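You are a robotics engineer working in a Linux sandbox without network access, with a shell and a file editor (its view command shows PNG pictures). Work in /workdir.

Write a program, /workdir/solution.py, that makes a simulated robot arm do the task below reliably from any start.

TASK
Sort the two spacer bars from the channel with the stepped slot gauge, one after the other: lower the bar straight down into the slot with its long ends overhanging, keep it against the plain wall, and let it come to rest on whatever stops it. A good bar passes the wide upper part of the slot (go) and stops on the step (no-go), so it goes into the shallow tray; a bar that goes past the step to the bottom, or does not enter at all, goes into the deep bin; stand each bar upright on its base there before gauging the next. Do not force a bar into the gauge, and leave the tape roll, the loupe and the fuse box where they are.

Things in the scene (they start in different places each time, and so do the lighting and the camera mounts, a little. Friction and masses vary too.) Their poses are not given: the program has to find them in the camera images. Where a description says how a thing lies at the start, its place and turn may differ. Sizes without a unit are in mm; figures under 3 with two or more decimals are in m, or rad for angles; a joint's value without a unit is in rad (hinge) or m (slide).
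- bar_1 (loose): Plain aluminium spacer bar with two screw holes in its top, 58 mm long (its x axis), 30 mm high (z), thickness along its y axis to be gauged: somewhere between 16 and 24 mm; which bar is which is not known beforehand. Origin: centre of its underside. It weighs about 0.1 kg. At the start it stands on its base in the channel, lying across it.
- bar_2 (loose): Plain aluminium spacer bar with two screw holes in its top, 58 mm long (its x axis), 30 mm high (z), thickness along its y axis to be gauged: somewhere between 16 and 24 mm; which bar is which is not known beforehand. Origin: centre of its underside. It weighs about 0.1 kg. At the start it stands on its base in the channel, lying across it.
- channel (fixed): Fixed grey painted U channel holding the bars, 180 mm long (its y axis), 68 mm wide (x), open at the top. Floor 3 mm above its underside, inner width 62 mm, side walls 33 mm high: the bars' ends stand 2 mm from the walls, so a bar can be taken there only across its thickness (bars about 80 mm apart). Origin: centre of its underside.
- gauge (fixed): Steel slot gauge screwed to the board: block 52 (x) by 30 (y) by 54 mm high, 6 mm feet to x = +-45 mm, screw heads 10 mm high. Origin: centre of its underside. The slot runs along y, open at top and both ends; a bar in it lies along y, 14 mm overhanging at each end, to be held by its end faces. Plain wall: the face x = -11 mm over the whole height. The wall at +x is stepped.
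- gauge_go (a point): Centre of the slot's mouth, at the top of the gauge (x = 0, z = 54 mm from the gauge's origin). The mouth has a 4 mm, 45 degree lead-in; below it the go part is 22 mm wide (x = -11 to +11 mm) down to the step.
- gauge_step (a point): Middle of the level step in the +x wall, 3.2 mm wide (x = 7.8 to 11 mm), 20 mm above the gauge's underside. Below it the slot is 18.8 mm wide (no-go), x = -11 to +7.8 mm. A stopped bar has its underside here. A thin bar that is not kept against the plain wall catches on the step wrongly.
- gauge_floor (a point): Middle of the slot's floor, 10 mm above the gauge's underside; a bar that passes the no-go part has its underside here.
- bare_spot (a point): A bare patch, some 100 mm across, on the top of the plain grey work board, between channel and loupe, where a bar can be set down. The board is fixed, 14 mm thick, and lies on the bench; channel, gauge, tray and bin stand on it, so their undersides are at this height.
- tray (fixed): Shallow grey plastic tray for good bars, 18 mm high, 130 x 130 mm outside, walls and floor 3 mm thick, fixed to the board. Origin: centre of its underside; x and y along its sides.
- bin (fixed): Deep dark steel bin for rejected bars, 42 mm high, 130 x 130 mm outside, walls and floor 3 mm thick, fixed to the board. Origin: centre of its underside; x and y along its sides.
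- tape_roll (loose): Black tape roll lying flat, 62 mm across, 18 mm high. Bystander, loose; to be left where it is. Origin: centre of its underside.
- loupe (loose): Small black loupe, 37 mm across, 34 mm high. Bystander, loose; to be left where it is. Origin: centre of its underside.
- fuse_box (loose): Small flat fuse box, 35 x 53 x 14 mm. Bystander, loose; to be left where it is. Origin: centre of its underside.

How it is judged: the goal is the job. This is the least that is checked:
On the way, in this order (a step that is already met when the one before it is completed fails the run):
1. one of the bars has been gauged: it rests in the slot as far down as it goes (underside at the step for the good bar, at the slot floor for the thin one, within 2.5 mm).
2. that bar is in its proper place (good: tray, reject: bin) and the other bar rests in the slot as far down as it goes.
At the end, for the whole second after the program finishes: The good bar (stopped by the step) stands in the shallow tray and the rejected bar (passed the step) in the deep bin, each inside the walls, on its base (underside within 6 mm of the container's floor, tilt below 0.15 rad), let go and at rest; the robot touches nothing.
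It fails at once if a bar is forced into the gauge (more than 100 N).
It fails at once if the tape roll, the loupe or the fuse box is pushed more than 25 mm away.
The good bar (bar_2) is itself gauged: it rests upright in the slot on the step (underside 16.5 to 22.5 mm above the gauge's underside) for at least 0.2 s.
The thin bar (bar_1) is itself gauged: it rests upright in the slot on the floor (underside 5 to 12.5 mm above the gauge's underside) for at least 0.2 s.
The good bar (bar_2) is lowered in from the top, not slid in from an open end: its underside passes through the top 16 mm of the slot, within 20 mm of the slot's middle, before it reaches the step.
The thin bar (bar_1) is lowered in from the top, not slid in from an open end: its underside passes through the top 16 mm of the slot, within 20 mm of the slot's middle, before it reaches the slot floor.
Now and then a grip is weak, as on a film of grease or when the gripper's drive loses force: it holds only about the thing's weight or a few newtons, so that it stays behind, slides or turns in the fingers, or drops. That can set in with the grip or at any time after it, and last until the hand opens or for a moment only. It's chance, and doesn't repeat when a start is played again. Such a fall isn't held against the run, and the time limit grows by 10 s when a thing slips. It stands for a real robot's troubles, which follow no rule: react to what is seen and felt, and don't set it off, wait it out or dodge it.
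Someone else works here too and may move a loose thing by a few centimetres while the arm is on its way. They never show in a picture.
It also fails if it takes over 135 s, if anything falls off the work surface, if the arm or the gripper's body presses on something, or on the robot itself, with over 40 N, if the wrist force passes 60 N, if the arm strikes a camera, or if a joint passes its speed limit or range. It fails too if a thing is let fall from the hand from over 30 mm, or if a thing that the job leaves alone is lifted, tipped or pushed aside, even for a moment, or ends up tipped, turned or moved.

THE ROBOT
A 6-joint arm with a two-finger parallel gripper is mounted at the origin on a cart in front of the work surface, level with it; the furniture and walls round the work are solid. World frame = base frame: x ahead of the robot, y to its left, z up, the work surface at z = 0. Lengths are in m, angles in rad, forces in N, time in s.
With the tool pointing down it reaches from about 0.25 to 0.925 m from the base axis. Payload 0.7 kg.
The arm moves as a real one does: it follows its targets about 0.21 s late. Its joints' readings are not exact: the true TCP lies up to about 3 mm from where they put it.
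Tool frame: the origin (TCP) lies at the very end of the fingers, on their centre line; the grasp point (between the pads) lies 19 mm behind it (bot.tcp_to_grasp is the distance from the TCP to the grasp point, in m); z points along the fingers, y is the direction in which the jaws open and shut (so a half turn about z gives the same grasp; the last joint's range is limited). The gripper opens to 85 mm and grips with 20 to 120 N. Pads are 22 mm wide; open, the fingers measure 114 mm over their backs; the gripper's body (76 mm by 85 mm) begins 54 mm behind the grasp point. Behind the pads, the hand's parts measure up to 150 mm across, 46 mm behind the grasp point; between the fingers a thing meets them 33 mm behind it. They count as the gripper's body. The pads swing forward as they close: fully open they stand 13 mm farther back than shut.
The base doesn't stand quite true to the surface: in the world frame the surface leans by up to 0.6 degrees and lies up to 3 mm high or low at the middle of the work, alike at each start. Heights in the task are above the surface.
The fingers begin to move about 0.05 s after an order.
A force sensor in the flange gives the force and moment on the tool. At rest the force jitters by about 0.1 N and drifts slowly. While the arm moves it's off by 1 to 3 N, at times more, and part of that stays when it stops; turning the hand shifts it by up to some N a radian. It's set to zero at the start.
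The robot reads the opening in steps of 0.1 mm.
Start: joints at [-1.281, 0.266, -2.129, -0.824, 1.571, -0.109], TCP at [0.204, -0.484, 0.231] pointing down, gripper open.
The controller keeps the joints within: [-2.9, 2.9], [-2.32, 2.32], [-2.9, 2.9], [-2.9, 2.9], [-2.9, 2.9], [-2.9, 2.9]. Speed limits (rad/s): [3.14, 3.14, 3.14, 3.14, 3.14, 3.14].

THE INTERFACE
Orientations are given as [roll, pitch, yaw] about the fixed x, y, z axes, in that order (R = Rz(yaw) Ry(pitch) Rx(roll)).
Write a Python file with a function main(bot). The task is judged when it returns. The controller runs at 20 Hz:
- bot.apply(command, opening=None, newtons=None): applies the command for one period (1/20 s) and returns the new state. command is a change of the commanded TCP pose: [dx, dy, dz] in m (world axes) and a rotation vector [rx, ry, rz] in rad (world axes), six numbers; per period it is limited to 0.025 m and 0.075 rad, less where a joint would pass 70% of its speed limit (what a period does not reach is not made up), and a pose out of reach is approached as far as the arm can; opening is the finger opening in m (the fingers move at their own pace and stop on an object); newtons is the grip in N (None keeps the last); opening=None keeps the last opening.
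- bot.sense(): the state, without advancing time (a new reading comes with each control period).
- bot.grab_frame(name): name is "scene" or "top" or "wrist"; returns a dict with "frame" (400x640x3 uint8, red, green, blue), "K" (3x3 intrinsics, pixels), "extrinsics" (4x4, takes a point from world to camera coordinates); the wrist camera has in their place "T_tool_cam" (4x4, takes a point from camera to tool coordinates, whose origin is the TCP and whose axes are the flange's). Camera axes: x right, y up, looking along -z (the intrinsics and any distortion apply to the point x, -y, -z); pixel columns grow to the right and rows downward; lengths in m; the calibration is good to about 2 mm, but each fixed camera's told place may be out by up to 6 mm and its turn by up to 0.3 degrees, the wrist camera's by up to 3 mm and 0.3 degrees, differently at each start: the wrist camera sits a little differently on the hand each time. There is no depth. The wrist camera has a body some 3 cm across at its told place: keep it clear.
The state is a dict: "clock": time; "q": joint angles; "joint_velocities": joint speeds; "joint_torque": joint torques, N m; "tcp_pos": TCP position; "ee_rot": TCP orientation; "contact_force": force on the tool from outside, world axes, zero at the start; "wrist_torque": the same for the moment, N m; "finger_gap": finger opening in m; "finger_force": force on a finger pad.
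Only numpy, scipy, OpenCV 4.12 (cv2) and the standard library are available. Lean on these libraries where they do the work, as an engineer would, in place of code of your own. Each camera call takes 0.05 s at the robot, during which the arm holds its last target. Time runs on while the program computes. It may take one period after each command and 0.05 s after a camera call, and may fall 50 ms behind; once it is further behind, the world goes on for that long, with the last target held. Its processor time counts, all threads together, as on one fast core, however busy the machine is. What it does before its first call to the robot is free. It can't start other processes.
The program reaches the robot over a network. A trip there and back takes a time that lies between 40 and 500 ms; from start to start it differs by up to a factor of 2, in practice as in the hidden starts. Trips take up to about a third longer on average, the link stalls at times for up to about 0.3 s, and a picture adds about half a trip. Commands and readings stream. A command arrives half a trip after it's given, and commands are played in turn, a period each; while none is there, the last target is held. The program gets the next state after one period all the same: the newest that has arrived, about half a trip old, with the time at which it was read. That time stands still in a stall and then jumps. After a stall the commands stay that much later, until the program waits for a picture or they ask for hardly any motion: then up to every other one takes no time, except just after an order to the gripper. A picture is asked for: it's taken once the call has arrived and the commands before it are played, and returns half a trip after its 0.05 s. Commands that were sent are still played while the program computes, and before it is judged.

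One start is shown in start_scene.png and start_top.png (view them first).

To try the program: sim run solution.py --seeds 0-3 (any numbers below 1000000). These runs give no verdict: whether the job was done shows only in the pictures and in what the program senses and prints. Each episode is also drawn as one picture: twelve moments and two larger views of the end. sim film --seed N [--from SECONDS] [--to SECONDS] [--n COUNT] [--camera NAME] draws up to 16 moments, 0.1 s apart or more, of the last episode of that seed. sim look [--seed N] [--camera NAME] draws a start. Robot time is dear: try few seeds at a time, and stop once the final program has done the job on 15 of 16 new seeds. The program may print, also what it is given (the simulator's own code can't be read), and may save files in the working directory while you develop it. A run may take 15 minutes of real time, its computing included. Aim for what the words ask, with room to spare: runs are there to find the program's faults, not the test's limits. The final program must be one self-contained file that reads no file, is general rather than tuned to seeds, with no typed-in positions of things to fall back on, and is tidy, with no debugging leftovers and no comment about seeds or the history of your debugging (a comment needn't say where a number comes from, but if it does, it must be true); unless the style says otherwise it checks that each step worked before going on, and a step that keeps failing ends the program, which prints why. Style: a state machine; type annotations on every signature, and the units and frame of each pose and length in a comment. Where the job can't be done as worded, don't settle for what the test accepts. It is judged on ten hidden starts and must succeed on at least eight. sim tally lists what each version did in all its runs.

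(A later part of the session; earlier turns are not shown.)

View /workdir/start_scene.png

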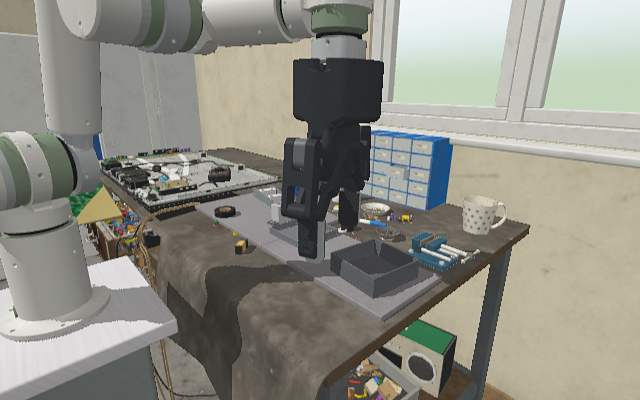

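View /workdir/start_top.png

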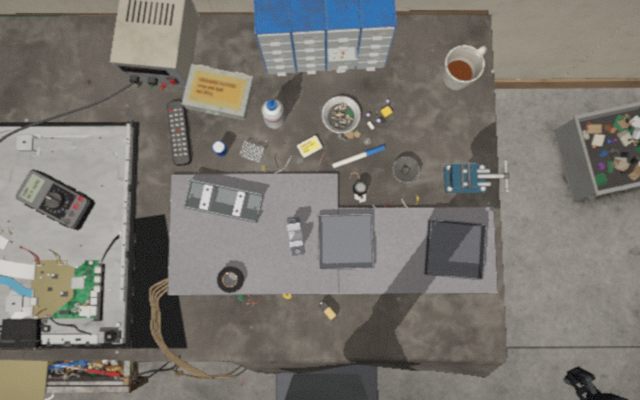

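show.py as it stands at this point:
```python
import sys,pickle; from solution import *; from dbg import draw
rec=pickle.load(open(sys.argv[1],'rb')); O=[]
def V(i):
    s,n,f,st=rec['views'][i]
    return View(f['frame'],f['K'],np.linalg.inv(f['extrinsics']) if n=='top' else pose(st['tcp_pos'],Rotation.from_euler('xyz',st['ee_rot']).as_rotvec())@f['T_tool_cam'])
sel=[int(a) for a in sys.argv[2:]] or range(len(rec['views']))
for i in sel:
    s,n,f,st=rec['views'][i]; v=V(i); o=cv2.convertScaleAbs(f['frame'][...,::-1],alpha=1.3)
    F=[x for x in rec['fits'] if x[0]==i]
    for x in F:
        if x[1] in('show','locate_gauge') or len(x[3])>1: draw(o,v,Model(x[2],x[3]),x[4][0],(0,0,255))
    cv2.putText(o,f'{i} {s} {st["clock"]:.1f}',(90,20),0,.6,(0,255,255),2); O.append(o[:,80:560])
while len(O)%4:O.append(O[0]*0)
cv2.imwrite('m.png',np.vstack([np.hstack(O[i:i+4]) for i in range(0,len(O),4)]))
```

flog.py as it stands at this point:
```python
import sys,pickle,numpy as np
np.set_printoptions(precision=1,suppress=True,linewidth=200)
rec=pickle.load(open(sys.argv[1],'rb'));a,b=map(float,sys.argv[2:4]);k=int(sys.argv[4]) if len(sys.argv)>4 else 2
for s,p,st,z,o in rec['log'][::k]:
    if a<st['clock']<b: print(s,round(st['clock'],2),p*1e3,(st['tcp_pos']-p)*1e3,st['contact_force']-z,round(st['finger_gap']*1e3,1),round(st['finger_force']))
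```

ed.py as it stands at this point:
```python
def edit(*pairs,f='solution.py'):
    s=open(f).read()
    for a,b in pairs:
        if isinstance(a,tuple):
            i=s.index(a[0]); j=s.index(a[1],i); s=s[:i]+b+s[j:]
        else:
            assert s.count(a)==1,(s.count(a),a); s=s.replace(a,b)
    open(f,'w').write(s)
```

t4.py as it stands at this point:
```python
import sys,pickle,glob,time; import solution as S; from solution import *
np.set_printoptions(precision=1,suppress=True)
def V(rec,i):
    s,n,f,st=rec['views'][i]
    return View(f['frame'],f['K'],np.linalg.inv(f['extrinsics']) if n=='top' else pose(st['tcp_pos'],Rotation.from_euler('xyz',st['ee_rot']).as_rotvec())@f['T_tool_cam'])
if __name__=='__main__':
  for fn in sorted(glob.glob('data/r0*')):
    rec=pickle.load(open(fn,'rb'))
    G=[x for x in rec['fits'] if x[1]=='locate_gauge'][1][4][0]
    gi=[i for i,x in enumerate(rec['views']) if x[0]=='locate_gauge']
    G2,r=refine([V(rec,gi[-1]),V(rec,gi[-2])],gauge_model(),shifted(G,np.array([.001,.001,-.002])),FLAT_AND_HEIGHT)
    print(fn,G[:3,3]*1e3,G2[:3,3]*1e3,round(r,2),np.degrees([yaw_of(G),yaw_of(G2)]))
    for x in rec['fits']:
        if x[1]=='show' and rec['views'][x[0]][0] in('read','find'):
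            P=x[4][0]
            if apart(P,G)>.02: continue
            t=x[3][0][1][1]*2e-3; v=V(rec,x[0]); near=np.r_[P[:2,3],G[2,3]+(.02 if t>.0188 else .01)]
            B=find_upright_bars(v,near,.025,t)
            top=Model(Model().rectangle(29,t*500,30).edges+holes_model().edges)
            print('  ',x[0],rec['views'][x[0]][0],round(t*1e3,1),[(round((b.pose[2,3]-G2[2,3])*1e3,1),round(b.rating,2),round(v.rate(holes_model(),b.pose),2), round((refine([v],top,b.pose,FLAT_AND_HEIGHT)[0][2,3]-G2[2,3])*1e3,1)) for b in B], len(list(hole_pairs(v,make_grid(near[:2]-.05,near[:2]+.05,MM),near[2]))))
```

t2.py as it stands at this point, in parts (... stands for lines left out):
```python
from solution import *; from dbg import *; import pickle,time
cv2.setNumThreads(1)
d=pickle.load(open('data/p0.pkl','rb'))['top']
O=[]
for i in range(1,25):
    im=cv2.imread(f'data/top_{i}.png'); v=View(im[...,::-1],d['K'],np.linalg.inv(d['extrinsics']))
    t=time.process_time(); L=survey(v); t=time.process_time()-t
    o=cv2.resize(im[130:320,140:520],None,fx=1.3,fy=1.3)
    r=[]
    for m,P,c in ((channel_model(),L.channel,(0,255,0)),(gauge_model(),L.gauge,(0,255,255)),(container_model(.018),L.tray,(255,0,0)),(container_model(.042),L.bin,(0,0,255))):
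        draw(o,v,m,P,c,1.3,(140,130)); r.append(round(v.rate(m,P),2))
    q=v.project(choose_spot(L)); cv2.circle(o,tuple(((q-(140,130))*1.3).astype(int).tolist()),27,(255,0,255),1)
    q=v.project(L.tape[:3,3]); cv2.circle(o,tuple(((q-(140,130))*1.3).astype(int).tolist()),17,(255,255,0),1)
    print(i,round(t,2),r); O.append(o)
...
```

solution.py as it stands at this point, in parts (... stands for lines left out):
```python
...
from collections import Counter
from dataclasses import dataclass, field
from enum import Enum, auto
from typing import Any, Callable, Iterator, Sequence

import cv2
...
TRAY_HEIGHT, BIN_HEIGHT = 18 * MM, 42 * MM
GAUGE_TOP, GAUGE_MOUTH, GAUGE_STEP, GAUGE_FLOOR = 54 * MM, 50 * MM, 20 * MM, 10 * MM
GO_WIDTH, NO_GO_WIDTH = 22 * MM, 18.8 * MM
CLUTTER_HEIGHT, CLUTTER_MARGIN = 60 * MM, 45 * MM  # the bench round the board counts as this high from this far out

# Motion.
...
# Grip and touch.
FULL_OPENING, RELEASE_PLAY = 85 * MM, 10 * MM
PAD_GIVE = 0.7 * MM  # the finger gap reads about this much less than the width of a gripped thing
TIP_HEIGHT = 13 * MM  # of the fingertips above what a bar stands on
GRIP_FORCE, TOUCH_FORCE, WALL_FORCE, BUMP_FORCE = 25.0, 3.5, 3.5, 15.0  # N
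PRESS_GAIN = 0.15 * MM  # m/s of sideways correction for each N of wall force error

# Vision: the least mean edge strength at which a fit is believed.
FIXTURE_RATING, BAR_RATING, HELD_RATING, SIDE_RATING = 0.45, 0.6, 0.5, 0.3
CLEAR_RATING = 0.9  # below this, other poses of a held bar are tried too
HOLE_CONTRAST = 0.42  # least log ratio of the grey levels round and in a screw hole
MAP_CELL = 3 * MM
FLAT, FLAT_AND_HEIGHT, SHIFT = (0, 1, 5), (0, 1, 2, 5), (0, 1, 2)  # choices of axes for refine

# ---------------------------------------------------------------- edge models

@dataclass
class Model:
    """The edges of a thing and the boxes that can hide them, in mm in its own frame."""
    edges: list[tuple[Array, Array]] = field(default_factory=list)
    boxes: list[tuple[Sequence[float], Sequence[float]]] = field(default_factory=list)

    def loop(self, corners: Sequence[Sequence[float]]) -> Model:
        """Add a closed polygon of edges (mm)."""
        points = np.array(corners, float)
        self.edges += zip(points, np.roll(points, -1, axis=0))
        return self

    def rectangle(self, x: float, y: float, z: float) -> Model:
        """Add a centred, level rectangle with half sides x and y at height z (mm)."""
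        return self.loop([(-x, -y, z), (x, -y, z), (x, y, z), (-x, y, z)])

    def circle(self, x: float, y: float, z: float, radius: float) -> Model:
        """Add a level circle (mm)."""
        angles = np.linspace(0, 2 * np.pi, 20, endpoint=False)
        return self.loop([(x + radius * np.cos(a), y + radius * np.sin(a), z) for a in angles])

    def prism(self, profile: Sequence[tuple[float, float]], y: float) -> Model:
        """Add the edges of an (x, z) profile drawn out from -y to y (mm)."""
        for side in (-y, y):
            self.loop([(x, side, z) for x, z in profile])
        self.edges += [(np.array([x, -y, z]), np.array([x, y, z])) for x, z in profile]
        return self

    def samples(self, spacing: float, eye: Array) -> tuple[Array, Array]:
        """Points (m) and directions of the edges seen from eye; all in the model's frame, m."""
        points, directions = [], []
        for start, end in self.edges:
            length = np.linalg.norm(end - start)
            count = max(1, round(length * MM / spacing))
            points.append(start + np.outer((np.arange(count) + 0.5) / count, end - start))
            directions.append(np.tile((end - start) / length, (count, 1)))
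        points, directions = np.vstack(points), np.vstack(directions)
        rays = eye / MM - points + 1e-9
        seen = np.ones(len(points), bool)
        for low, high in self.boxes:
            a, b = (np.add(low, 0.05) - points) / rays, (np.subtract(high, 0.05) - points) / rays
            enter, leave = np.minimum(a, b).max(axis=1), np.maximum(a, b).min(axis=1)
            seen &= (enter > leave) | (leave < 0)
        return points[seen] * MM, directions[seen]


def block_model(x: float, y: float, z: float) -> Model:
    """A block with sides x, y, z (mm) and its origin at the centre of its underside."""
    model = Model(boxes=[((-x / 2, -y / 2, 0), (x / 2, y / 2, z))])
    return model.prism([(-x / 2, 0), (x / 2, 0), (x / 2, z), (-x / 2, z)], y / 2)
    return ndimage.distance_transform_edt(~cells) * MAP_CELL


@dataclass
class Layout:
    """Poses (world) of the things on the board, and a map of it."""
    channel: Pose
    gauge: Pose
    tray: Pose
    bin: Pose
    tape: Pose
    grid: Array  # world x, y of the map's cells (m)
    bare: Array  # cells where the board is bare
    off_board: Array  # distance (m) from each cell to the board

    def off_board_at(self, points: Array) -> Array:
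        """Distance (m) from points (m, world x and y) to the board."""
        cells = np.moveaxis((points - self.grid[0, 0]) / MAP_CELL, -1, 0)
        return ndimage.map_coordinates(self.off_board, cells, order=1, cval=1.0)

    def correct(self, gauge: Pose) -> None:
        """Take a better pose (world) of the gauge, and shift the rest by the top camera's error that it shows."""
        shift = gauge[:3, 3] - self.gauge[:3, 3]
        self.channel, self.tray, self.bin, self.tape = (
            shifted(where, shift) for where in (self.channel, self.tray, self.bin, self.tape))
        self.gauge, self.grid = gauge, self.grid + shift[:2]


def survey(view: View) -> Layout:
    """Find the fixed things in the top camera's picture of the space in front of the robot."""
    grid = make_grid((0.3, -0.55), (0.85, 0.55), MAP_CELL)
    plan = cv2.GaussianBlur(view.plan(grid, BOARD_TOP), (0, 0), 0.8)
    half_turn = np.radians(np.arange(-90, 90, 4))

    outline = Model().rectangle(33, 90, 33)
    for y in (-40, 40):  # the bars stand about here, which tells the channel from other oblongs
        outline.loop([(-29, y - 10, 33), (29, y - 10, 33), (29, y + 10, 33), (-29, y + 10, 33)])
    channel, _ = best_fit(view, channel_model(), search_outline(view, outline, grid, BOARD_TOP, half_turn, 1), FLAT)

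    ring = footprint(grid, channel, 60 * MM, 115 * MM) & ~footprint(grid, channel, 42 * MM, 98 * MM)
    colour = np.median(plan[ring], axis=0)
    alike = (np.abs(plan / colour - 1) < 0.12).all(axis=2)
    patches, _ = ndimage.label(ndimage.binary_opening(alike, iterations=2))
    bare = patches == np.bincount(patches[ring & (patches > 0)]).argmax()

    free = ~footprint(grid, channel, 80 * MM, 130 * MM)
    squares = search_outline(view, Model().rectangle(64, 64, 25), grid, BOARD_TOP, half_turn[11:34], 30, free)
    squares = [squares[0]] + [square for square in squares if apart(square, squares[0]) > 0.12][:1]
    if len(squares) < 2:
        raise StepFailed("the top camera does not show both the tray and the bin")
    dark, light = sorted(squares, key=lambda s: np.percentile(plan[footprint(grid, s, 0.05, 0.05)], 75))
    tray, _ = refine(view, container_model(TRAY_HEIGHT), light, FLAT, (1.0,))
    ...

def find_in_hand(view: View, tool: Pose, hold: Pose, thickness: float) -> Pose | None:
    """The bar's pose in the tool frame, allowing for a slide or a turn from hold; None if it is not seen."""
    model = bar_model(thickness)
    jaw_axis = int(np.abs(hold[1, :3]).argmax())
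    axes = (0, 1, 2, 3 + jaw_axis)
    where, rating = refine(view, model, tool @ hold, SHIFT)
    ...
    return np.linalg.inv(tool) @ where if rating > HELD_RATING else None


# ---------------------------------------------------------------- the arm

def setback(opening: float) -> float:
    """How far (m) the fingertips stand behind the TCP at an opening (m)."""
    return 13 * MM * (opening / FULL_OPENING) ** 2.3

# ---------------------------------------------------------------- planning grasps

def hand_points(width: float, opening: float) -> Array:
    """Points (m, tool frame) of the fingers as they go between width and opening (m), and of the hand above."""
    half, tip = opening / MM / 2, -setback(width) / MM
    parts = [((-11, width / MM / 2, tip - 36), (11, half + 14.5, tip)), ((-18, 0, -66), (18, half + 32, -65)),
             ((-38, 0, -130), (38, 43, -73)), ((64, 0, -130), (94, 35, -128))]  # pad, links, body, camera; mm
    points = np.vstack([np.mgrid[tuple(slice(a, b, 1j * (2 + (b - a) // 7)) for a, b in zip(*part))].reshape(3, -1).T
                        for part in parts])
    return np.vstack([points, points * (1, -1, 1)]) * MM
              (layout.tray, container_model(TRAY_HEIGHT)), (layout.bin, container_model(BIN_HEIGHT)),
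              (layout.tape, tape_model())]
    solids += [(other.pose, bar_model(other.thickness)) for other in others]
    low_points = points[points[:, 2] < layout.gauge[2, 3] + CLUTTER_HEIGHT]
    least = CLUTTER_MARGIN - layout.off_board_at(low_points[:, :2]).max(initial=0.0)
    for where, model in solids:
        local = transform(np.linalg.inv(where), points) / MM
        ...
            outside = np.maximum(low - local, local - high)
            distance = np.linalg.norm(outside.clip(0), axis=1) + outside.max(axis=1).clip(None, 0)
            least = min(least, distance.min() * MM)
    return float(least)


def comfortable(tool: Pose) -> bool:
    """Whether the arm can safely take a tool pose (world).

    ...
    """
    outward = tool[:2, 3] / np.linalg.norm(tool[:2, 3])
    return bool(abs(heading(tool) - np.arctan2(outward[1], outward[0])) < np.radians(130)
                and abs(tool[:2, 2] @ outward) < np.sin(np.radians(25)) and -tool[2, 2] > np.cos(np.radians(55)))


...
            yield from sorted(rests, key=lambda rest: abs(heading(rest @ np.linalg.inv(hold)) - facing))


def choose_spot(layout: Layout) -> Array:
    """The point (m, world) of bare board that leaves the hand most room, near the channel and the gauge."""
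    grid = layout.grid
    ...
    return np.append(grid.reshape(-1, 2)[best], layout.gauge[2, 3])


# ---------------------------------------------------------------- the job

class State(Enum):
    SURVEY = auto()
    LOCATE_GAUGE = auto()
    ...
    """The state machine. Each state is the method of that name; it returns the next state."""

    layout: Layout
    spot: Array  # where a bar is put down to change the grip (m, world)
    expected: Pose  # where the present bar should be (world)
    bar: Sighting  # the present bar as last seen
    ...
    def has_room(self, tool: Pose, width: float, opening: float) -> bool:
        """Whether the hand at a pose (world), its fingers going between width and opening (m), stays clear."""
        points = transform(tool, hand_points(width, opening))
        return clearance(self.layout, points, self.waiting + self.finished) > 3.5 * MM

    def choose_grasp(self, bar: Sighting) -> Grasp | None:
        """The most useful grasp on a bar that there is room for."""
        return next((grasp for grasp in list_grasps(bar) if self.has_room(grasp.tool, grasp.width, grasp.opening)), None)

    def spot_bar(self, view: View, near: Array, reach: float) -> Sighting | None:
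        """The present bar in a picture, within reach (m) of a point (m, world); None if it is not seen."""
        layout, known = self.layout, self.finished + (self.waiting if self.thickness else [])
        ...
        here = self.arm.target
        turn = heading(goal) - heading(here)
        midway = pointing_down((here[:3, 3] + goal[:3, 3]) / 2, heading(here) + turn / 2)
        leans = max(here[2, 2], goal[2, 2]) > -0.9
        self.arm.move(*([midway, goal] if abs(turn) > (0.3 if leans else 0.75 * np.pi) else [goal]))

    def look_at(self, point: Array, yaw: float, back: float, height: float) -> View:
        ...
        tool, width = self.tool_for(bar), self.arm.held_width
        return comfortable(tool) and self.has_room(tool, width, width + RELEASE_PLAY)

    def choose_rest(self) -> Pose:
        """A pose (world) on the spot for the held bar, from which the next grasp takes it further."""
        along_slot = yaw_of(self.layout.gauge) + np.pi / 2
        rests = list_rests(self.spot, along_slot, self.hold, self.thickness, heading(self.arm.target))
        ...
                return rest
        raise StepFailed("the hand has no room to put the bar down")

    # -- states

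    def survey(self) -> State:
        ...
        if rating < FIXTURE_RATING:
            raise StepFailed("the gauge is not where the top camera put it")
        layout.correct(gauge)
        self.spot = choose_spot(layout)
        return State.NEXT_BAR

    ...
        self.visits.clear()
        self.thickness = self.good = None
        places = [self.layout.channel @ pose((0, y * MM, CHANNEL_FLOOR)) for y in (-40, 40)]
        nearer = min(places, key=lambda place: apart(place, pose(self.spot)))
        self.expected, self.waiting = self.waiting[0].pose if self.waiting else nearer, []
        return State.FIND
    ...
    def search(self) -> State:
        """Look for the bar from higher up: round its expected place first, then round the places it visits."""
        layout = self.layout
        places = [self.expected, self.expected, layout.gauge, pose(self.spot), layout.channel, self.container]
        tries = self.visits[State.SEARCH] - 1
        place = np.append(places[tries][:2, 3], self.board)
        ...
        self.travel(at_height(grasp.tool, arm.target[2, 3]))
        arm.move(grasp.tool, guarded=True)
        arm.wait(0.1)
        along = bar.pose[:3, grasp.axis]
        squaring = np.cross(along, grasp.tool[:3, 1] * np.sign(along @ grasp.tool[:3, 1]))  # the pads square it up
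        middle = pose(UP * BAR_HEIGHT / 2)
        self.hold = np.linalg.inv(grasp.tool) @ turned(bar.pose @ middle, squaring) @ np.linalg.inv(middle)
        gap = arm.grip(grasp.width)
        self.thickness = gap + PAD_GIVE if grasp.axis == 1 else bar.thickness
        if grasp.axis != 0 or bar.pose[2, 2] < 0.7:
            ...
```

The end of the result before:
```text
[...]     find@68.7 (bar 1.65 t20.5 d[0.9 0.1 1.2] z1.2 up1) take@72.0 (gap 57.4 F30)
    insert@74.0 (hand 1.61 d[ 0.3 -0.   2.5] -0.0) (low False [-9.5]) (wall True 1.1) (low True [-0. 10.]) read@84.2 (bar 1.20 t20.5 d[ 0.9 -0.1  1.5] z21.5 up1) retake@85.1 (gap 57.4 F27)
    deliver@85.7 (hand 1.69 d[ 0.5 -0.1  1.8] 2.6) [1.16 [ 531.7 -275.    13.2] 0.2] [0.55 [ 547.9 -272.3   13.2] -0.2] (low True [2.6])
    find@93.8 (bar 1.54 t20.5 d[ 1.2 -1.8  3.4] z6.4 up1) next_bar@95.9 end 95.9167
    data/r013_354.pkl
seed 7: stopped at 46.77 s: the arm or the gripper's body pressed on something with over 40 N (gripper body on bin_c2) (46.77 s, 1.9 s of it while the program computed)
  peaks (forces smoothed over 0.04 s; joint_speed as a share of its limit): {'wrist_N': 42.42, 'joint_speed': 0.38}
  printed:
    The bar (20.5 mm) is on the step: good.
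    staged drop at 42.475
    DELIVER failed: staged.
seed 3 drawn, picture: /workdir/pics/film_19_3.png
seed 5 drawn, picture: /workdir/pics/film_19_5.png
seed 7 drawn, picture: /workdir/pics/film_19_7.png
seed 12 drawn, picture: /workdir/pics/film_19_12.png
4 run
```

```bash
cd /workdir; python3 show.py data/r012* 8 9 10 11 12 13 14 15; sim film --seed 7 --from 42 --to 46.7 --n 6 --camera wrist; sim film --seed 7 --from 44.5 --to 46.7 --n 4 --camera scene; python3 flog.py data/r012* 45 54.5 4
```

View /workdir/m.png

View /workdir/pics/film_19_7.png

```text
picture: /workdir/pics/part_1_7.png
picture: /workdir/pics/part_2_7.png
take 45.14 [ 518.5 -263.7   88.5] [-7.1 -3.3 -0.7] [-0.4 -0.2  0.3] 47.9 0
take 45.31 [ 521.  -262.1   88.5] [-8.8 -3.1 -1.4] [-1.3 -1.2  0.4] 47.9 0
take 45.54 [ 523.5 -260.4   88.5] [-9.  -2.6 -1.6] [-0.2 -0.3 -0.3] 47.9 0
take 45.7 [ 525.8 -258.9   88.5] [-9.6 -3.  -1.7] [-1.4 -1.9  0.4] 47.9 0
take 45.88 [ 526.3 -258.5   88.5] [-8.  -1.9 -1.7] [-1.1 -0.3 -0. ] 47.9 0
take 46.14 [ 526.3 -258.5   79.6] [-4.8  0.2  7.2] [-1.4 -1.2 -0.5] 47.9 0
take 46.3 [ 526.3 -258.5   57.6] [-3.3  1.3 29.2] [-1.7 -0.6  0.5] 47.9 0
take 46.54 [ 526.3 -258.5   37.1] [-2.4  1.6 46.4] [-2.  -0.4  0.4] 47.9 0
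take 46.73 [ 526.3 -258.5   32.4] [-0.4  0.4 37.4] [-1.9 -0.  -0.3] 47.9 0
take 46.94 [ 526.3 -258.5   32.4] [ 0.8 -0.3 19.9] [-2.7  0.1  0. ] 47.9 0
take 47.09 [ 526.3 -258.5   32.4] [ 1.1 -0.5  8.4] [-1.9 -0.3 -0.3] 47.9 0
take 47.34 [ 526.3 -258.5   32.4] [ 0.4 -0.   0.7] [-1.3 -0.1 -0.1] 33.5 0
park 47.59 [ 526.3 -258.5   32.9] [ 0.8 -0.2  0.3] [-1.8 -0.   3.8] 29.1 27
park 47.84 [ 526.3 -258.5   46.5] [  0.3   0.1 -14. ] [-1.6 -1.4  3.3] 29.1 28
park 48.02 [ 526.3 -258.5   69. ] [  0.1   0.2 -36.7] [-1.3 -1.1  3.5] 29.1 28
park 48.23 [ 526.3 -258.5   91. ] [ -0.7   0.8 -58.9] [-1.5 -0.5 -0.5] 29.1 28
park 48.43 [ 526.3 -258.5  100. ] [ -1.9   1.6 -52.1] [-0.9 -0.4 -1.1] 29.1 28
park 48.64 [ 528.9 -250.7  100. ] [ -5.   -5.9 -28.1] [-2.1  0.3 -1.8] 29.1 28
park 48.76 [ 540.4 -216.4  100. ] [-15.2 -41.1 -14.8] [-1.  -0.3 -0.6] 29.1 28
park 49.04 [ 552.9 -178.9  100. ] [-26.6 -78.2  -1.5] [-2.2 -0.6 -2. ] 29.1 28
park 49.24 [ 565.4 -141.5  100. ] [ -31.5 -100.3    0.3] [-0.8 -1.4 -1. ] 29.1 28
park 49.42 [ 577.9 -104.   100. ] [ -34.5 -106.4   -0.1] [-0.3 -0.5 -0.1] 29.1 28
park 49.63 [590.4 -66.6 100. ] [ -34.2 -105.3   -0.1] [-1.8 -0.8 -0.4] 29.1 28
park 49.84 [602.9 -29.1 100. ] [ -37.3 -108.7   -0. ] [-2.  -0.6 -1.6] 29.1 28
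park 50.03 [615.4   8.3 100. ] [ -39.5 -118.4    2.1] [-1.2 -0.5 -1. ] 29.1 28
park 50.24 [628.   45.8 100. ] [ -39.2 -118.2    2.6] [-0.8 -1.  -2.4] 29.1 28
park 50.42 [637.9  75.4 100. ] [ -37.7 -113.6    2.6] [-0.8  0.  -1.6] 29.1 28
park 50.63 [638.9  78.5 100. ] [-25.7 -77.7   2.7] [-1.3 -0.2  0.6] 29.1 28
park 50.77 [638.9  78.5 100. ] [-16.9 -51.2   2.7] [-2.2 -1.  -1.9] 29.1 28
park 51.7 [638.8  78.4  99.7] [-0.   0.3 -0.1] [-0.1 -0.2 -0.2] 29.1 28
park 51.92 [640.5  79.2  99.7] [-1.6 -0.3 -0.1] [ 0.2 -0.1 -0.1] 29.1 28
park 52.08 [642.6  80.3  99.7] [-3.8 -1.3 -0.1] [-0.1 -0.2  0.1] 29.1 28
park 52.27 [642.8  80.4  98.2] [-1.   0.   3.3] [ 0.7 -0.4  0.3] 29.1 28
park 52.51 [642.8  80.4  78.7] [ 2.   4.8 22.3] [ 0.6 -0.8 -0.6] 29.1 28
park 52.73 [642.8  80.4  54.7] [ 1.8  4.6 44.4] [ 0.5 -0.5 -0.5] 29.1 28
park 52.92 [642.8  80.4  34.3] [ 2.1  4.4 60.5] [ 0.  -0.3  0.3] 29.1 28
park 53.12 [642.8  80.4  28.2] [ 0.7  2.  44.9] [ 0.9  0.3 -0.1] 29.1 28
park 53.33 [642.8  80.4  26.7] [-2.3  0.8 21.2] [-0.8  0.1 -0.3] 29.1 28
park 53.52 [642.8  80.4  26. ] [-0.8  0.7  7.6] [-3.3  0.7 11.4] 29.1 29
park 53.69 [642.8  80.4  33. ] [ 2.2  0.9 -0.3] [-2.8  1.9 16.2] 29.1 30
park 53.89 [642.8  80.4  33. ] [ 3.   1.2 -1.2] [-1.3  3.9 17.2] 29.1 30
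park 54.07 [642.8  80.4  33. ] [ 3.4  1.2 -1.6] [-0.4  3.5 17.7] 29.1 31
park 54.33 [642.8  80.4  33. ] [ 1.4  0.8 -4.3] [ 0.2 -0.3  0.6] 39.0 0
find 54.48 [642.8  80.4  37.6] [ 0.7  0.7 -6.6] [-0.1  0.4  0.9] 39.0 0
```

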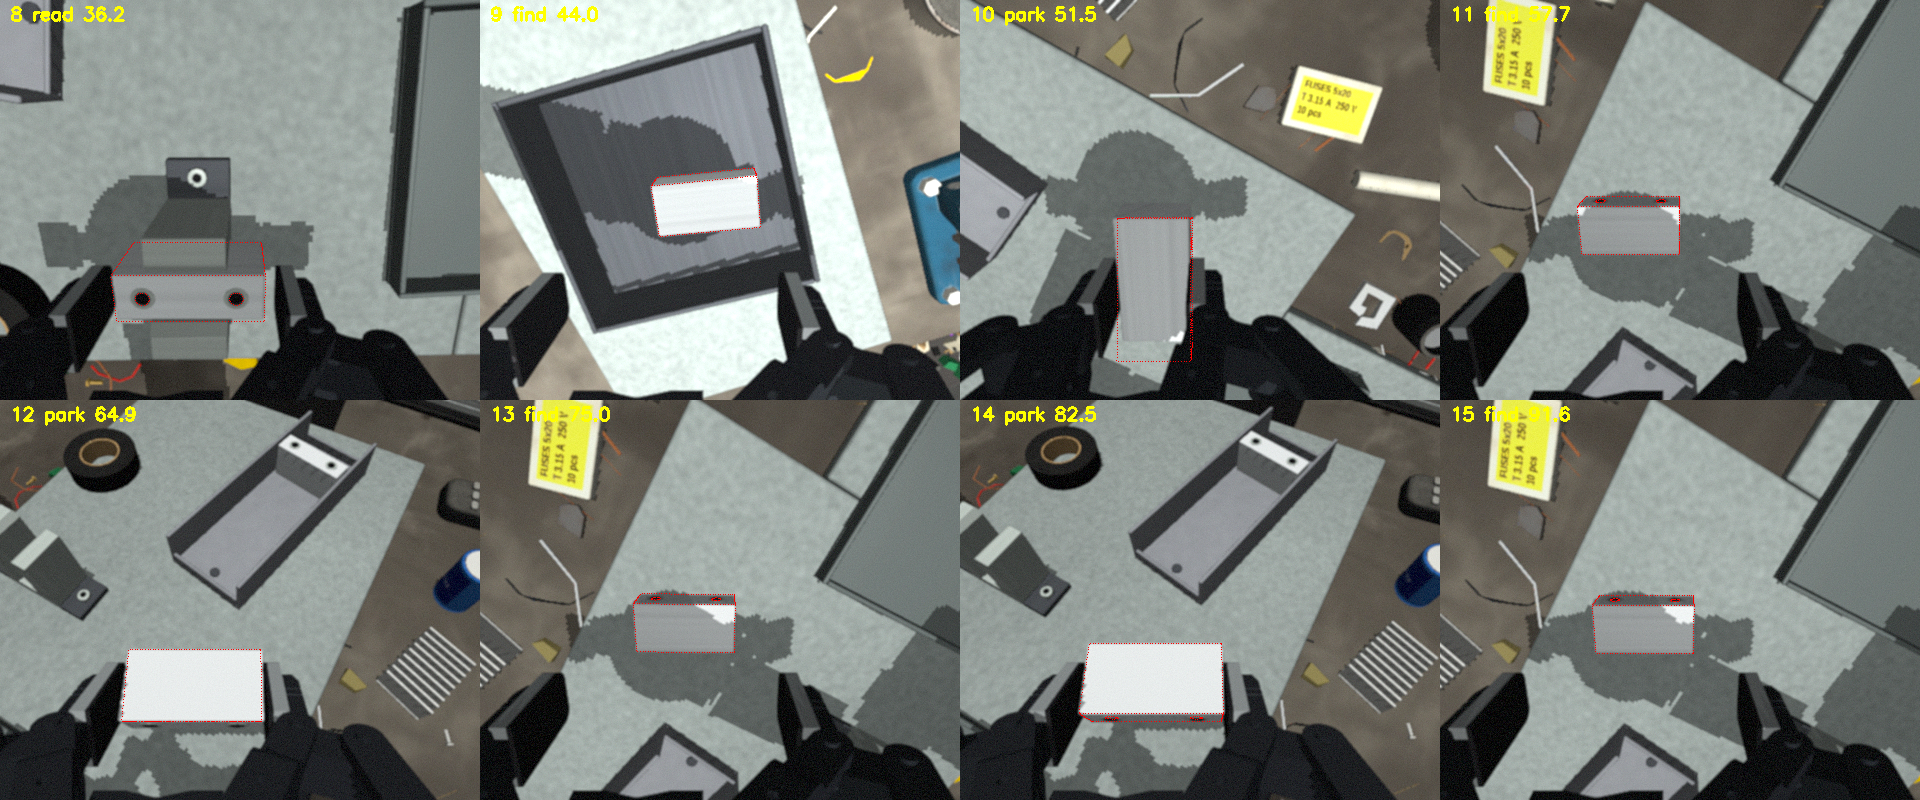

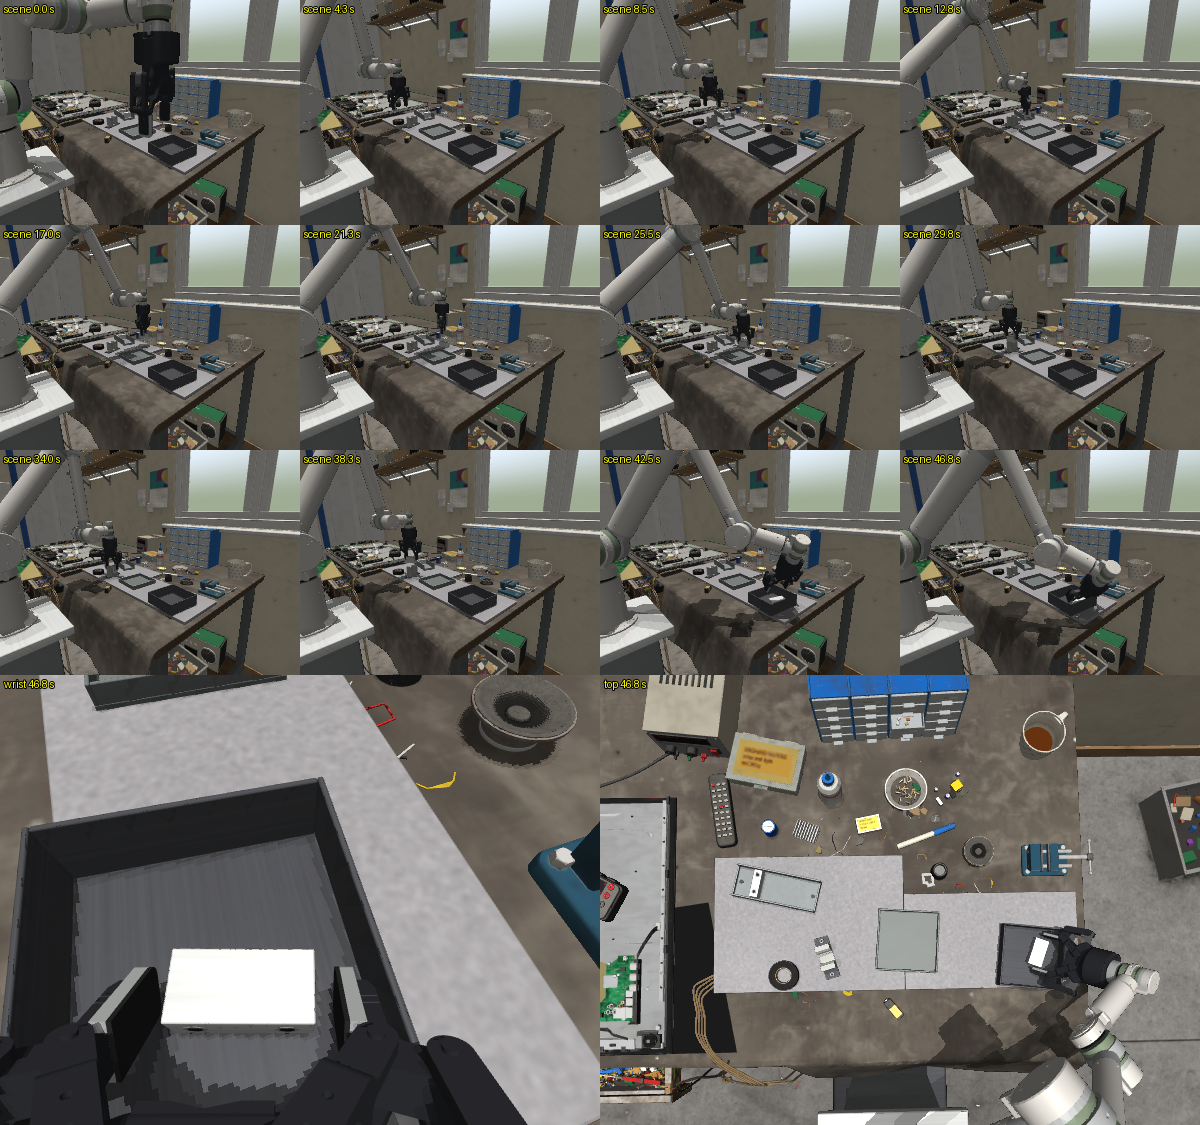

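```bash
cd /workdir; python3 - <<'E'
from ed import edit
edit(
(("    parts = [((-11, width","    points = np.vstack([np.mgrid"),'''    parts = [((-11, width / MM / 2, tip - 36), (11, half + 14.5, tip)),  # pad; corners in mm
             ((-19, half, tip - 50), (19, half + 22, tip - 38)), ((-19, 0, -90), (19, half + 36, -55)),  # links
             ((-39, 0, -130), (39, 43, -72)), ((64, 0, -135), (94, 35, -128))]  # body, camera
'''),
("def hand_points(","@lru_cache\ndef hand_points("),
("from typing import","from functools import lru_cache\nfrom typing import"),
("1j * (2 + (b - a) // 7)","1j * (2 + (b - a) // 8)"),
(("    least = CLUTTER_MARGIN","    return float(least)"),'''    least = min(CLUTTER_MARGIN - layout.off_board_at(low_points[:, :2]).max(initial=0.0),
                points[:, 2].min() - layout.gauge[2, 3] + 7 * MM)  # the fingertips may come close to the board
    for where, model in solids:
        local = transform(np.linalg.inv(where), low_points)[:, None] / MM
        lows, highs = np.array(model.boxes).transpose(1, 0, 2)
        outside = np.maximum(lows - local, local - highs).max(axis=2)
        least = min(least, outside.min(initial=np.inf) * MM)
'''),
("points[:, 2] < layout.gauge[2, 3] + CLUTTER_HEIGHT]","points[:, 2] < layout.gauge[2, 3] + CLUTTER_HEIGHT]  # the rest is above everything"),
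("CLUTTER_HEIGHT, CLUTTER_MARGIN = 60 * MM, 45 * MM","CLUTTER_HEIGHT, CLUTTER_MARGIN = 60 * MM, 55 * MM"),
("np.cos(np.radians(55)))","np.cos(np.radians(62)))"),
('''def comfortable(''','''def leans(tool: Pose) -> bool:
    """Whether a tool pose (world) is far from pointing straight down."""
    return bool(-tool[2, 2] < 0.93)


def comfortable('''),
('''        leans = max(here[2, 2], goal[2, 2]) > -0.9
        self.arm.move(*([midway, goal] if abs(turn) > (0.3 if leans else 0.75 * np.pi) else [goal]))''',
'''        big_turn = abs(turn) > (0.3 if leans(here) or leans(goal) else 0.75 * np.pi)
        self.arm.move(*([midway, goal] if big_turn else [goal]))'''),
(("@dataclass\nclass Grasp","def choose_spot"),'''@dataclass
class Grasp:
    """A way to take a bar."""
    tool: Pose  # world
    hold: Pose  # the bar in the tool frame, once the pads have squared it up
    axis: int  # the bar's axis that lies along the jaws
    width: float  # of the bar along that axis (m)
    opening: float  # of the fingers on the way in (m)


def list_grasps(bar: Sighting) -> Iterator[Grasp]:
    """Grasps on a bar, the most useful first: slanted ones that can right a fallen bar, then by the ends."""
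    sizes, axes, middle = bar_sizes(bar.thickness), bar.pose[:3, :3].T, pose(UP * BAR_HEIGHT / 2)
    height = np.abs(axes[:, 2]) @ sizes
    tips = bar.centre + UP * (max(TIP_HEIGHT, height - 25 * MM) - height / 2)
    slanted = list(itertools.product(RIGHTING_SLANTS, (0, 1), [0.0])) if axes[2, 2] < 0.7 else []
    straight = list(itertools.product([0.0], range(3), (0.0, 6 * MM, -6 * MM)))
    for slant, axis, sidestep in slanted + straight:
        if abs(axes[axis, 2]) > 0.5:
            continue
        yaw = half_turn_nearest(np.arctan2(axes[axis, 1], axes[axis, 0]) + np.pi / 2, 0.0)
        for play, turn in itertools.product((18 * MM, RELEASE_PLAY), (yaw, yaw - np.copysign(np.pi, yaw))):
            tool = pointing_down(tips, turn) @ pose((sidestep, 0, 0), (0, slant, 0)) @ pose(UP * setback(sizes[axis]))
            jaws = tool[:3, 1]
            turns_it_up = slant * (np.cross(axes[2], UP) @ jaws) < 0.3  # when the hand swings to the other side
            if turns_it_up and comfortable(tool):
                squaring = np.cross(axes[axis], jaws * np.sign(axes[axis] @ jaws))
                hold = np.linalg.inv(tool) @ turned(bar.pose @ middle, squaring) @ np.linalg.inv(middle)
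                yield Grasp(tool, hold, axis, sizes[axis], sizes[axis] + play)


def list_rests(spots: Array, yaw: float, hold: Pose, thickness: float, facing: float) -> Iterator[Pose]:
    """Poses (world) on the spots (m, world) to which the arm can bring a bar held at hold (tool frame).

    Upright comes first, then the first spot, then the bar's length most nearly along yaw (rad), then the
    tool's heading nearest facing (rad).
    """
    quarter, grip = np.pi / 2, np.linalg.inv(hold)
    for turn in ((0, 0, 0), (quarter, 0, 0), (-quarter, 0, 0), (0, quarter, 0), (0, -quarter, 0), (np.pi, 0, 0)):
        height = np.abs(pose(rotvec=turn)[2, :3]) @ bar_sizes(thickness)
        posture = pose(UP * height / 2, turn) @ pose(-UP * BAR_HEIGHT / 2)
        for spot, extra in itertools.product(spots, np.radians([0, 30, -30, 60, -60, 90])):
            rests = [level(spot, yaw + extra + half) @ posture for half in (0, np.pi)]
            rests = [rest for rest in rests if comfortable(rest @ grip)]
            yield from sorted(rests, key=lambda rest: abs(heading(rest @ grip) - facing))


'''),
(("def choose_spot","\n\n# ---------------------------------------------------------------- the job"),'''def choose_spots(layout: Layout) -> Array:
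    """Points (m, world) of bare board for a bar, first the roomiest near the channel and the gauge."""
    grid = layout.grid
    things = (footprint(grid, layout.channel, 34 * MM, 90 * MM) | footprint(grid, layout.gauge, 45 * MM, 15 * MM)
              | footprint(grid, layout.tray, 65 * MM, 65 * MM) | footprint(grid, layout.bin, 65 * MM, 65 * MM))
    from_tape = np.linalg.norm(grid - layout.tape[:2, 3], axis=2)
    room = np.minimum.reduce([distance_to(things), distance_to(~layout.bare) + 25 * MM, from_tape - 50 * MM])
    detour = sum(np.linalg.norm(grid - thing[:2, 3], axis=2) for thing in (layout.channel, layout.gauge))
    merit = np.minimum(np.minimum(room, from_tape - 80 * MM), 80 * MM) - 0.03 * detour
    merit[room < 50 * MM] = -np.inf
    spots = []
    while len(spots) < 12 and np.isfinite(merit.max()):
        spots.append(np.append(grid.reshape(-1, 2)[merit.argmax()], layout.gauge[2, 3]))
        merit[np.linalg.norm(grid - spots[-1][:2], axis=2) < 25 * MM] = -np.inf
    if not spots:
        raise StepFailed("there is no bare spot on the board")
    return np.array(spots)
'''),
("    spot: Array  # where a bar is put down","    spots: Array  # where a bar can be put down"),
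("self.spot = choose_spot(layout)","self.spots = choose_spots(layout)"),
("apart(place, pose(self.spot))","apart(place, pose(self.spots[0]))"),
("layout.gauge, pose(self.spot),","layout.gauge, pose(self.spots[0]),"),
("TIP_HEIGHT = 13 * MM  # of the fingertips above what a bar stands on\n","TIP_HEIGHT = 13.5 * MM  # of the fingertips above what a bar stands on\nRIGHTING_SLANTS = np.radians([53, -37])  # rad about the jaws, a quarter turn apart; less on the camera's side\n"),
(("        return clearance(self.layout","    def spot_bar"),'''        return clearance(self.layout, points, self.waiting + self.finished) > (8 if leans(tool) else 3.5) * MM

    def rests(self, hold: Pose, width: float) -> Iterator[Pose]:
        """Poses (world) in which there is room to leave a bar held at hold (tool frame) across width (m)."""
        along_slot = yaw_of(self.layout.gauge) + np.pi / 2
        for rest in list_rests(self.spots, along_slot, hold, self.thickness, heading(self.arm.target)):
            if self.has_room(rest @ np.linalg.inv(hold), width, width + RELEASE_PLAY):
                yield rest

    def choose_grasp(self, bar: Sighting) -> Grasp | None:
        """The most useful grasp that there is room for; a slanted one only if the bar can then be turned up."""
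        for grasp in list_grasps(bar):
            if self.has_room(grasp.tool, grasp.width, grasp.opening):
                if not leans(grasp.tool):
                    return grasp
                rest = next(self.rests(grasp.hold, grasp.width), None)
                if rest is not None and rest[2, 2] > bar.pose[2, 2] + 0.5:
                    return grasp
        return None

    def choose_rest(self) -> Pose:
        """A pose (world) on the board for the held bar, from which the next grasp takes it further."""
        for rest in self.rests(self.hold, self.arm.held_width):
            grasp = self.choose_grasp(Sighting(rest, self.thickness))
            if grasp and (grasp.axis == 0 if rest[2, 2] > 0.7 else leans(grasp.tool)):
                return rest
        raise StepFailed("the hand has no room to put the bar down")

'''),
(("    def choose_rest(self) -> Pose:\n        \"\"\"A pose (world) on the spot","    # -- states"),""),
(("        along = bar.pose[:3, grasp.axis]","        gap = arm.grip"),"        self.hold = grasp.hold\n"),
(("    model = bar_model(thickness)\n    jaw_axis","\n\n# ---------------------------------------------------------------- the arm"),'''    model, unmoved = bar_model(thickness), tool @ hold
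    axes = (*SHIFT, 3 + int(np.abs(hold[1, :3]).argmax()))  # it can turn only about the jaws

    def merit(fit: tuple[Pose, float]) -> float:
        """A fit's rating, less a charge for how far it would have the bar move."""
        change = difference(unmoved, fit[0])
        return fit[1] - 12 * np.linalg.norm(change[:3]) - 0.4 * np.sqrt(np.linalg.norm(change[3:]))

    pads = pose((0, 0, -10 * MM))
    slides = [pose((x * MM, 0, z * MM)) for x in range(-9, 10, 3) for z in range(-9, 16, 3)]
    fits = []
    for turns, free in (([0.0], SHIFT), (np.arange(-0.96, 1, 0.08), axes)):
        swings = [pads @ pose(rotvec=(0, turn, 0)) @ np.linalg.inv(pads) @ hold for turn in turns]
        poses = np.array([tool @ slide @ swing for slide in slides for swing in swings])
        guesses = poses[np.argsort(-view.scorer(model, unmoved, 2.5)(poses))[:2]]
        fits += [refine(view, model, guess, free) for guess in (unmoved, *guesses)]
    where, rating = max(fits, key=merit)
    return np.linalg.inv(tool) @ where if rating > HELD_RATING else None
'''),
("CLEAR_RATING = 0.9  # below this, other poses of a held bar are tried too\n",""),
)
E
sed -i 's/s\.spot\[:2\]/s.spots[0,:2]/' sab.py; sed -i 's/choose_spot(L)/choose_spots(L)[0]/' t2.py
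cat > t9.py <<'E'
from t4 import *
class Bot:
    def sense(s): return dict(tcp_pos=np.array([.6,0,.1]),ee_rot=np.array([np.pi,0,0]),contact_force=np.zeros(3))
d=pickle.load(open('data/p0.pkl','rb'))['top']
for i in range(1,25):
    v=View(cv2.imread(f'data/top_{i}.png')[...,::-1],d['K'],np.linalg.inv(d['extrinsics']))
    s=Sorter(Bot()); s.layout=L=survey(v); s.spots=choose_spots(L); s.thickness=.02; o=f'{i} spots {len(s.spots)}'
    for name,P in (('chan',L.channel@pose((0,.04,.003))),('slot',L.gauge@level((0,0,.01),np.pi/2)),('side',level(s.spots[0]+[0,0,.01],1.5)@pose(rotvec=(np.pi/2,0,0))@pose(-UP*.015)),('inbin',L.bin@level((0.01,0,.013),.3)@pose(rotvec=(np.pi/2,0,0))@pose(-UP*.015)),('top',level(s.spots[0]+[0,0,.015],.2)@pose(rotvec=(np.pi,0,0))@pose(-UP*.015))):
        o+=f' | {name}:'; t0=time.process_time()
        for k in range(5):
            g=s.choose_grasp(Sighting(P,.02))
            if g is None: o+=' NOGRASP'; break
            o+=f' a{g.axis}{"s" if leans(g.tool) else ""}'
            if g.axis==0 and P[2,2]>.7: break
            s.hold=g.hold; s.arm.held_width=g.width
            try: P=s.choose_rest()
            except StepFailed: o+=' NOREST'; break
        o+=f' {time.process_time()-t0:.1f}s'
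    print(o)
E
OMP_NUM_THREADS=1 python3 t9.py
cat > t10.py <<'E'
from t4 import *
for fn in sorted(glob.glob('data/r0*'))[5:]:
    rec=pickle.load(open(fn,'rb')); o=fn; last=None
    for x in rec['fits']:
        if x[1]!='show': continue
        s,n,f,st=rec['views'][x[0]]
        if s in('park','insert','deliver'):
            tool=pose(st['tcp_pos'],Rotation.from_euler('xyz',st['ee_rot']).as_rotvec()); h=np.linalg.inv(tool)@x[4][0]; t=x[3][0][1][1]*2e-3
            h0=pose((0.001,0,-.002))@h
            if 'r012' in fn and x[0]==10: h0=pose((.003,0,.006))@turned(h,np.array([0,.337,0]))
            t0=time.process_time(); r=find_in_hand(V(rec,x[0]),tool,h0,t); d=difference(h,r)
            o+=f' {d[:3]*1e3}{np.degrees(d[4]):.0f}'
    print(o,round(time.process_time()-t0,2))
E
OMP_NUM_THREADS=1 python3 t10.py
```

```text
1 spots 12 | chan: a1 a0 0.0s | slot: a0 0.0s | side: a0 a0s a0 0.0s | inbin: a0 a0s a0 0.1s | top: a0s a0s a0 0.0s
2 spots 12 | chan: a1 a0 0.0s | slot: a0 0.0s | side: a0 a0s a0 0.1s | inbin: a0 a0s a0 0.1s | top: a0s a0s a0 0.3s
3 spots 12 | chan: a1 a0 0.0s | slot: a0 0.0s | side: a0 a0s a0 0.1s | inbin: a0 a0s a0 0.1s | top: a0s a0s a0s a0s a0s 1.2s
4 spots 12 | chan: a1 a0 0.0s | slot: a0 0.0s | side: a0 a0s a0 0.1s | inbin: a0 a0s a0 0.1s | top: a0s a0s a0 0.1s
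5 spots 12 | chan: a1 a0 0.0s | slot: a0 0.0s | side: a0 a0s a0 0.1s | inbin: a0 a0s a0 0.1s | top: a0s a0s a0 0.1s
6 spots 12 | chan: a1 a0 0.0s | slot: a0 0.0s | side: a0 a0s a0 0.0s | inbin: a0 a0s a0 0.0s | top: a0s a0s a0 0.1s
7 spots 12 | chan: a1 a0 0.0s | slot: a0 0.0s | side: a0 a0s a0 0.0s | inbin: a0 a0s a0 0.0s | top: a0s a0s a0 0.0s
8 spots 12 | chan: a1 a0 0.0s | slot: a0 0.0s | side: a0 a0s a0 0.0s | inbin: a0 a0s a0 0.0s | top: a0s a0s a0 0.0s
9 spots 12 | chan: a1 a0 0.0s | slot: a0 0.0s | side: a0 NOREST 3.3s | inbin: a0 NOREST 3.4s | top: a0 a1s a1s a0 0.4s
10 spots 12 | chan: a1 a0 0.0s | slot: a0 0.0s | side: a0 a0s a0 0.1s | inbin: a0 a0s a0 0.1s | top: a0 a1s a1s a0 0.1s
11 spots 12 | chan: a1 a0 0.0s | slot: a0 0.0s | side: a0 a0s a0 0.1s | inbin: a0 a0s a0 0.1s | top: a0 a1s a1s a0 0.1s
12 spots 12 | chan: a1 a0 0.0s | slot: a0 0.0s | side: a0 a0s a0 0.2s | inbin: a0 a0s a0 0.1s | top: a0s a0s a0s a0s a0s 1.5s
13 spots 12 | chan: a1 a0 0.0s | slot: a0 0.0s | side: a0 a0s a0 0.0s | inbin: a0 a0s a0 0.0s | top: a0s a0s a0 0.0s
14 spots 12 | chan: a1 a0 0.0s | slot: a0 0.0s | side: a0 NOREST 5.7s | inbin: a0 NOREST 5.4s | top: a0s NOREST 0.9s
15 spots 12 | chan: a1 a0 0.0s | slot: a0 0.0s | side: a0 a0s a0 0.0s | inbin: a0 a0s a0 0.0s | top: a0s a0s a0 0.1s
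16 spots 12 | chan: a1 a0 0.0s | slot: a0 0.0s | side: a0 a0s a0 0.1s | inbin: a0 a0s a0 0.1s | top: a0s a0s a0 0.3s
17 spots 12 | chan: a1 a0 0.0s | slot: a0 0.0s | side: a0 a0s a0 0.0s | inbin: a0 a0s a0 0.0s | top: a0s a0s a0 0.1s
18 spots 12 | chan: a1 a0 0.0s | slot: a0 0.0s | side: a0 a0s a0 0.0s | inbin: a0 a0s a0 0.0s | top: a0s a0s a0 0.1s
19 spots 12 | chan: a1 a0 0.0s | slot: a0 0.0s | side: a0 a0s a0 0.0s | inbin: a0 a0s a0 0.1s | top: a0s a0s a0 0.1s
20 spots 12 | chan: a1 a0 0.0s | slot: a0 0.0s | side: a0 a0s a0 0.0s | inbin: a0 a0s a0 0.1s | top: a0s a0s a0 0.1s
21 spots 12 | chan: a1 a0 0.0s | slot: NOGRASP 0.0s | side: a0 a0s a0 0.1s | inbin: a0 a0s a0 0.1s | top: a0s a0s a0 0.2s
22 spots 12 | chan: a1 a0 0.0s | slot: a0 0.0s | side: a0 a0s a0 0.3s | inbin: a0 a0s a0 0.3s | top: a0s a0s a0s a0s a0s 2.0s
23 spots 12 | chan: a1 a0 0.0s | slot: a0 0.0s | side: a0 a0s a0 0.0s | inbin: a0 a0s a0 0.0s | top: a0s a0s a0 0.0s
24 spots 12 | chan: a1 a0 0.0s | slot: a0 0.0s | side: a0 a0s a0 0.0s | inbin: a0 a0s a0 0.0s | top: a0s a0s a0 0.1s
data/r005_893.pkl [-0.  -0.   0.1]0 [ 0.  -0.  -0.1]0 [-0.1 -0.   0.1]0 [ 0.  -0.  -0.1]0 [-0.1 -0.   0.1]-0 [-0. -0.  0.]-0 0.14
data/r006_25.pkl [-0.  -0.   0.1]0 [ 0.1  0.  -0.3]0 [ 0.1 -0.  -0.1]-0 [ 0.1  0.1 -0.5]-0 [ 0.   0.  -0.1]0 [ 0.  -0.  -0.1]0 0.15
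data/r007_756.pkl [ 0.1  0.  -0.2]0 [ 0.1  0.  -0.2]-0 [-0.  -0.   0.1]-0 [ 0.  0. -0.]-0 [ 0.1  0.1 -0.1]-0 [ 0.1  0.  -0.1]-0 0.14
data/r008_389.pkl [ 0.  0. -0.]0 [ 0.  0. -0.]0 [ 0.1 -0.  -0.1]-0 [ 0.1  0.  -0.3]0 [ 0.1 -0.  -0.1]-0 [-0.1 -0.   0.2]0 0.14
data/r009_471.pkl [-0.1 -0.1  0.2]-0 0.14
data/r010_406.pkl [-0. -0.  0.]-0 [-0.1 -0.   0.1]-0 [ 0.2  0.  -0.3]0 [ 0.9  0.4 -1.5]0 [ 0.1  0.  -0.2]0 [ 0.1  0.  -0.2]0 [ 0.7  0.3 -1. ]-0 [-0.1 -0.   0.1]-0 0.15
data/r011_471.pkl [ 0.1  0.  -0.2]-0 [-0. -0.  0.]-0 [ 0.  0. -0.]0 [-0.1 -0.   0.2]0 [ 0.  0. -0.]0 [-0.  -0.   0.1]-0 0.13
data/r012_339.pkl [ 0.1  0.  -0.1]0 [ 0. -0. -0.]0 [ 4.2 -0.   4. ]19 [ 0. -0. -0.]0 [ 0.6 -0.5  2.7]10 0.14
data/r013_354.pkl [ 0.   0.  -0.1]0 [ 0.  0. -0.]-0 [ 0. -0. -0.]0 [-0. -0.  0.]0 [ 0.   0.  -0.1]0 [-0.   0.1 -0. ]0 0.14
```

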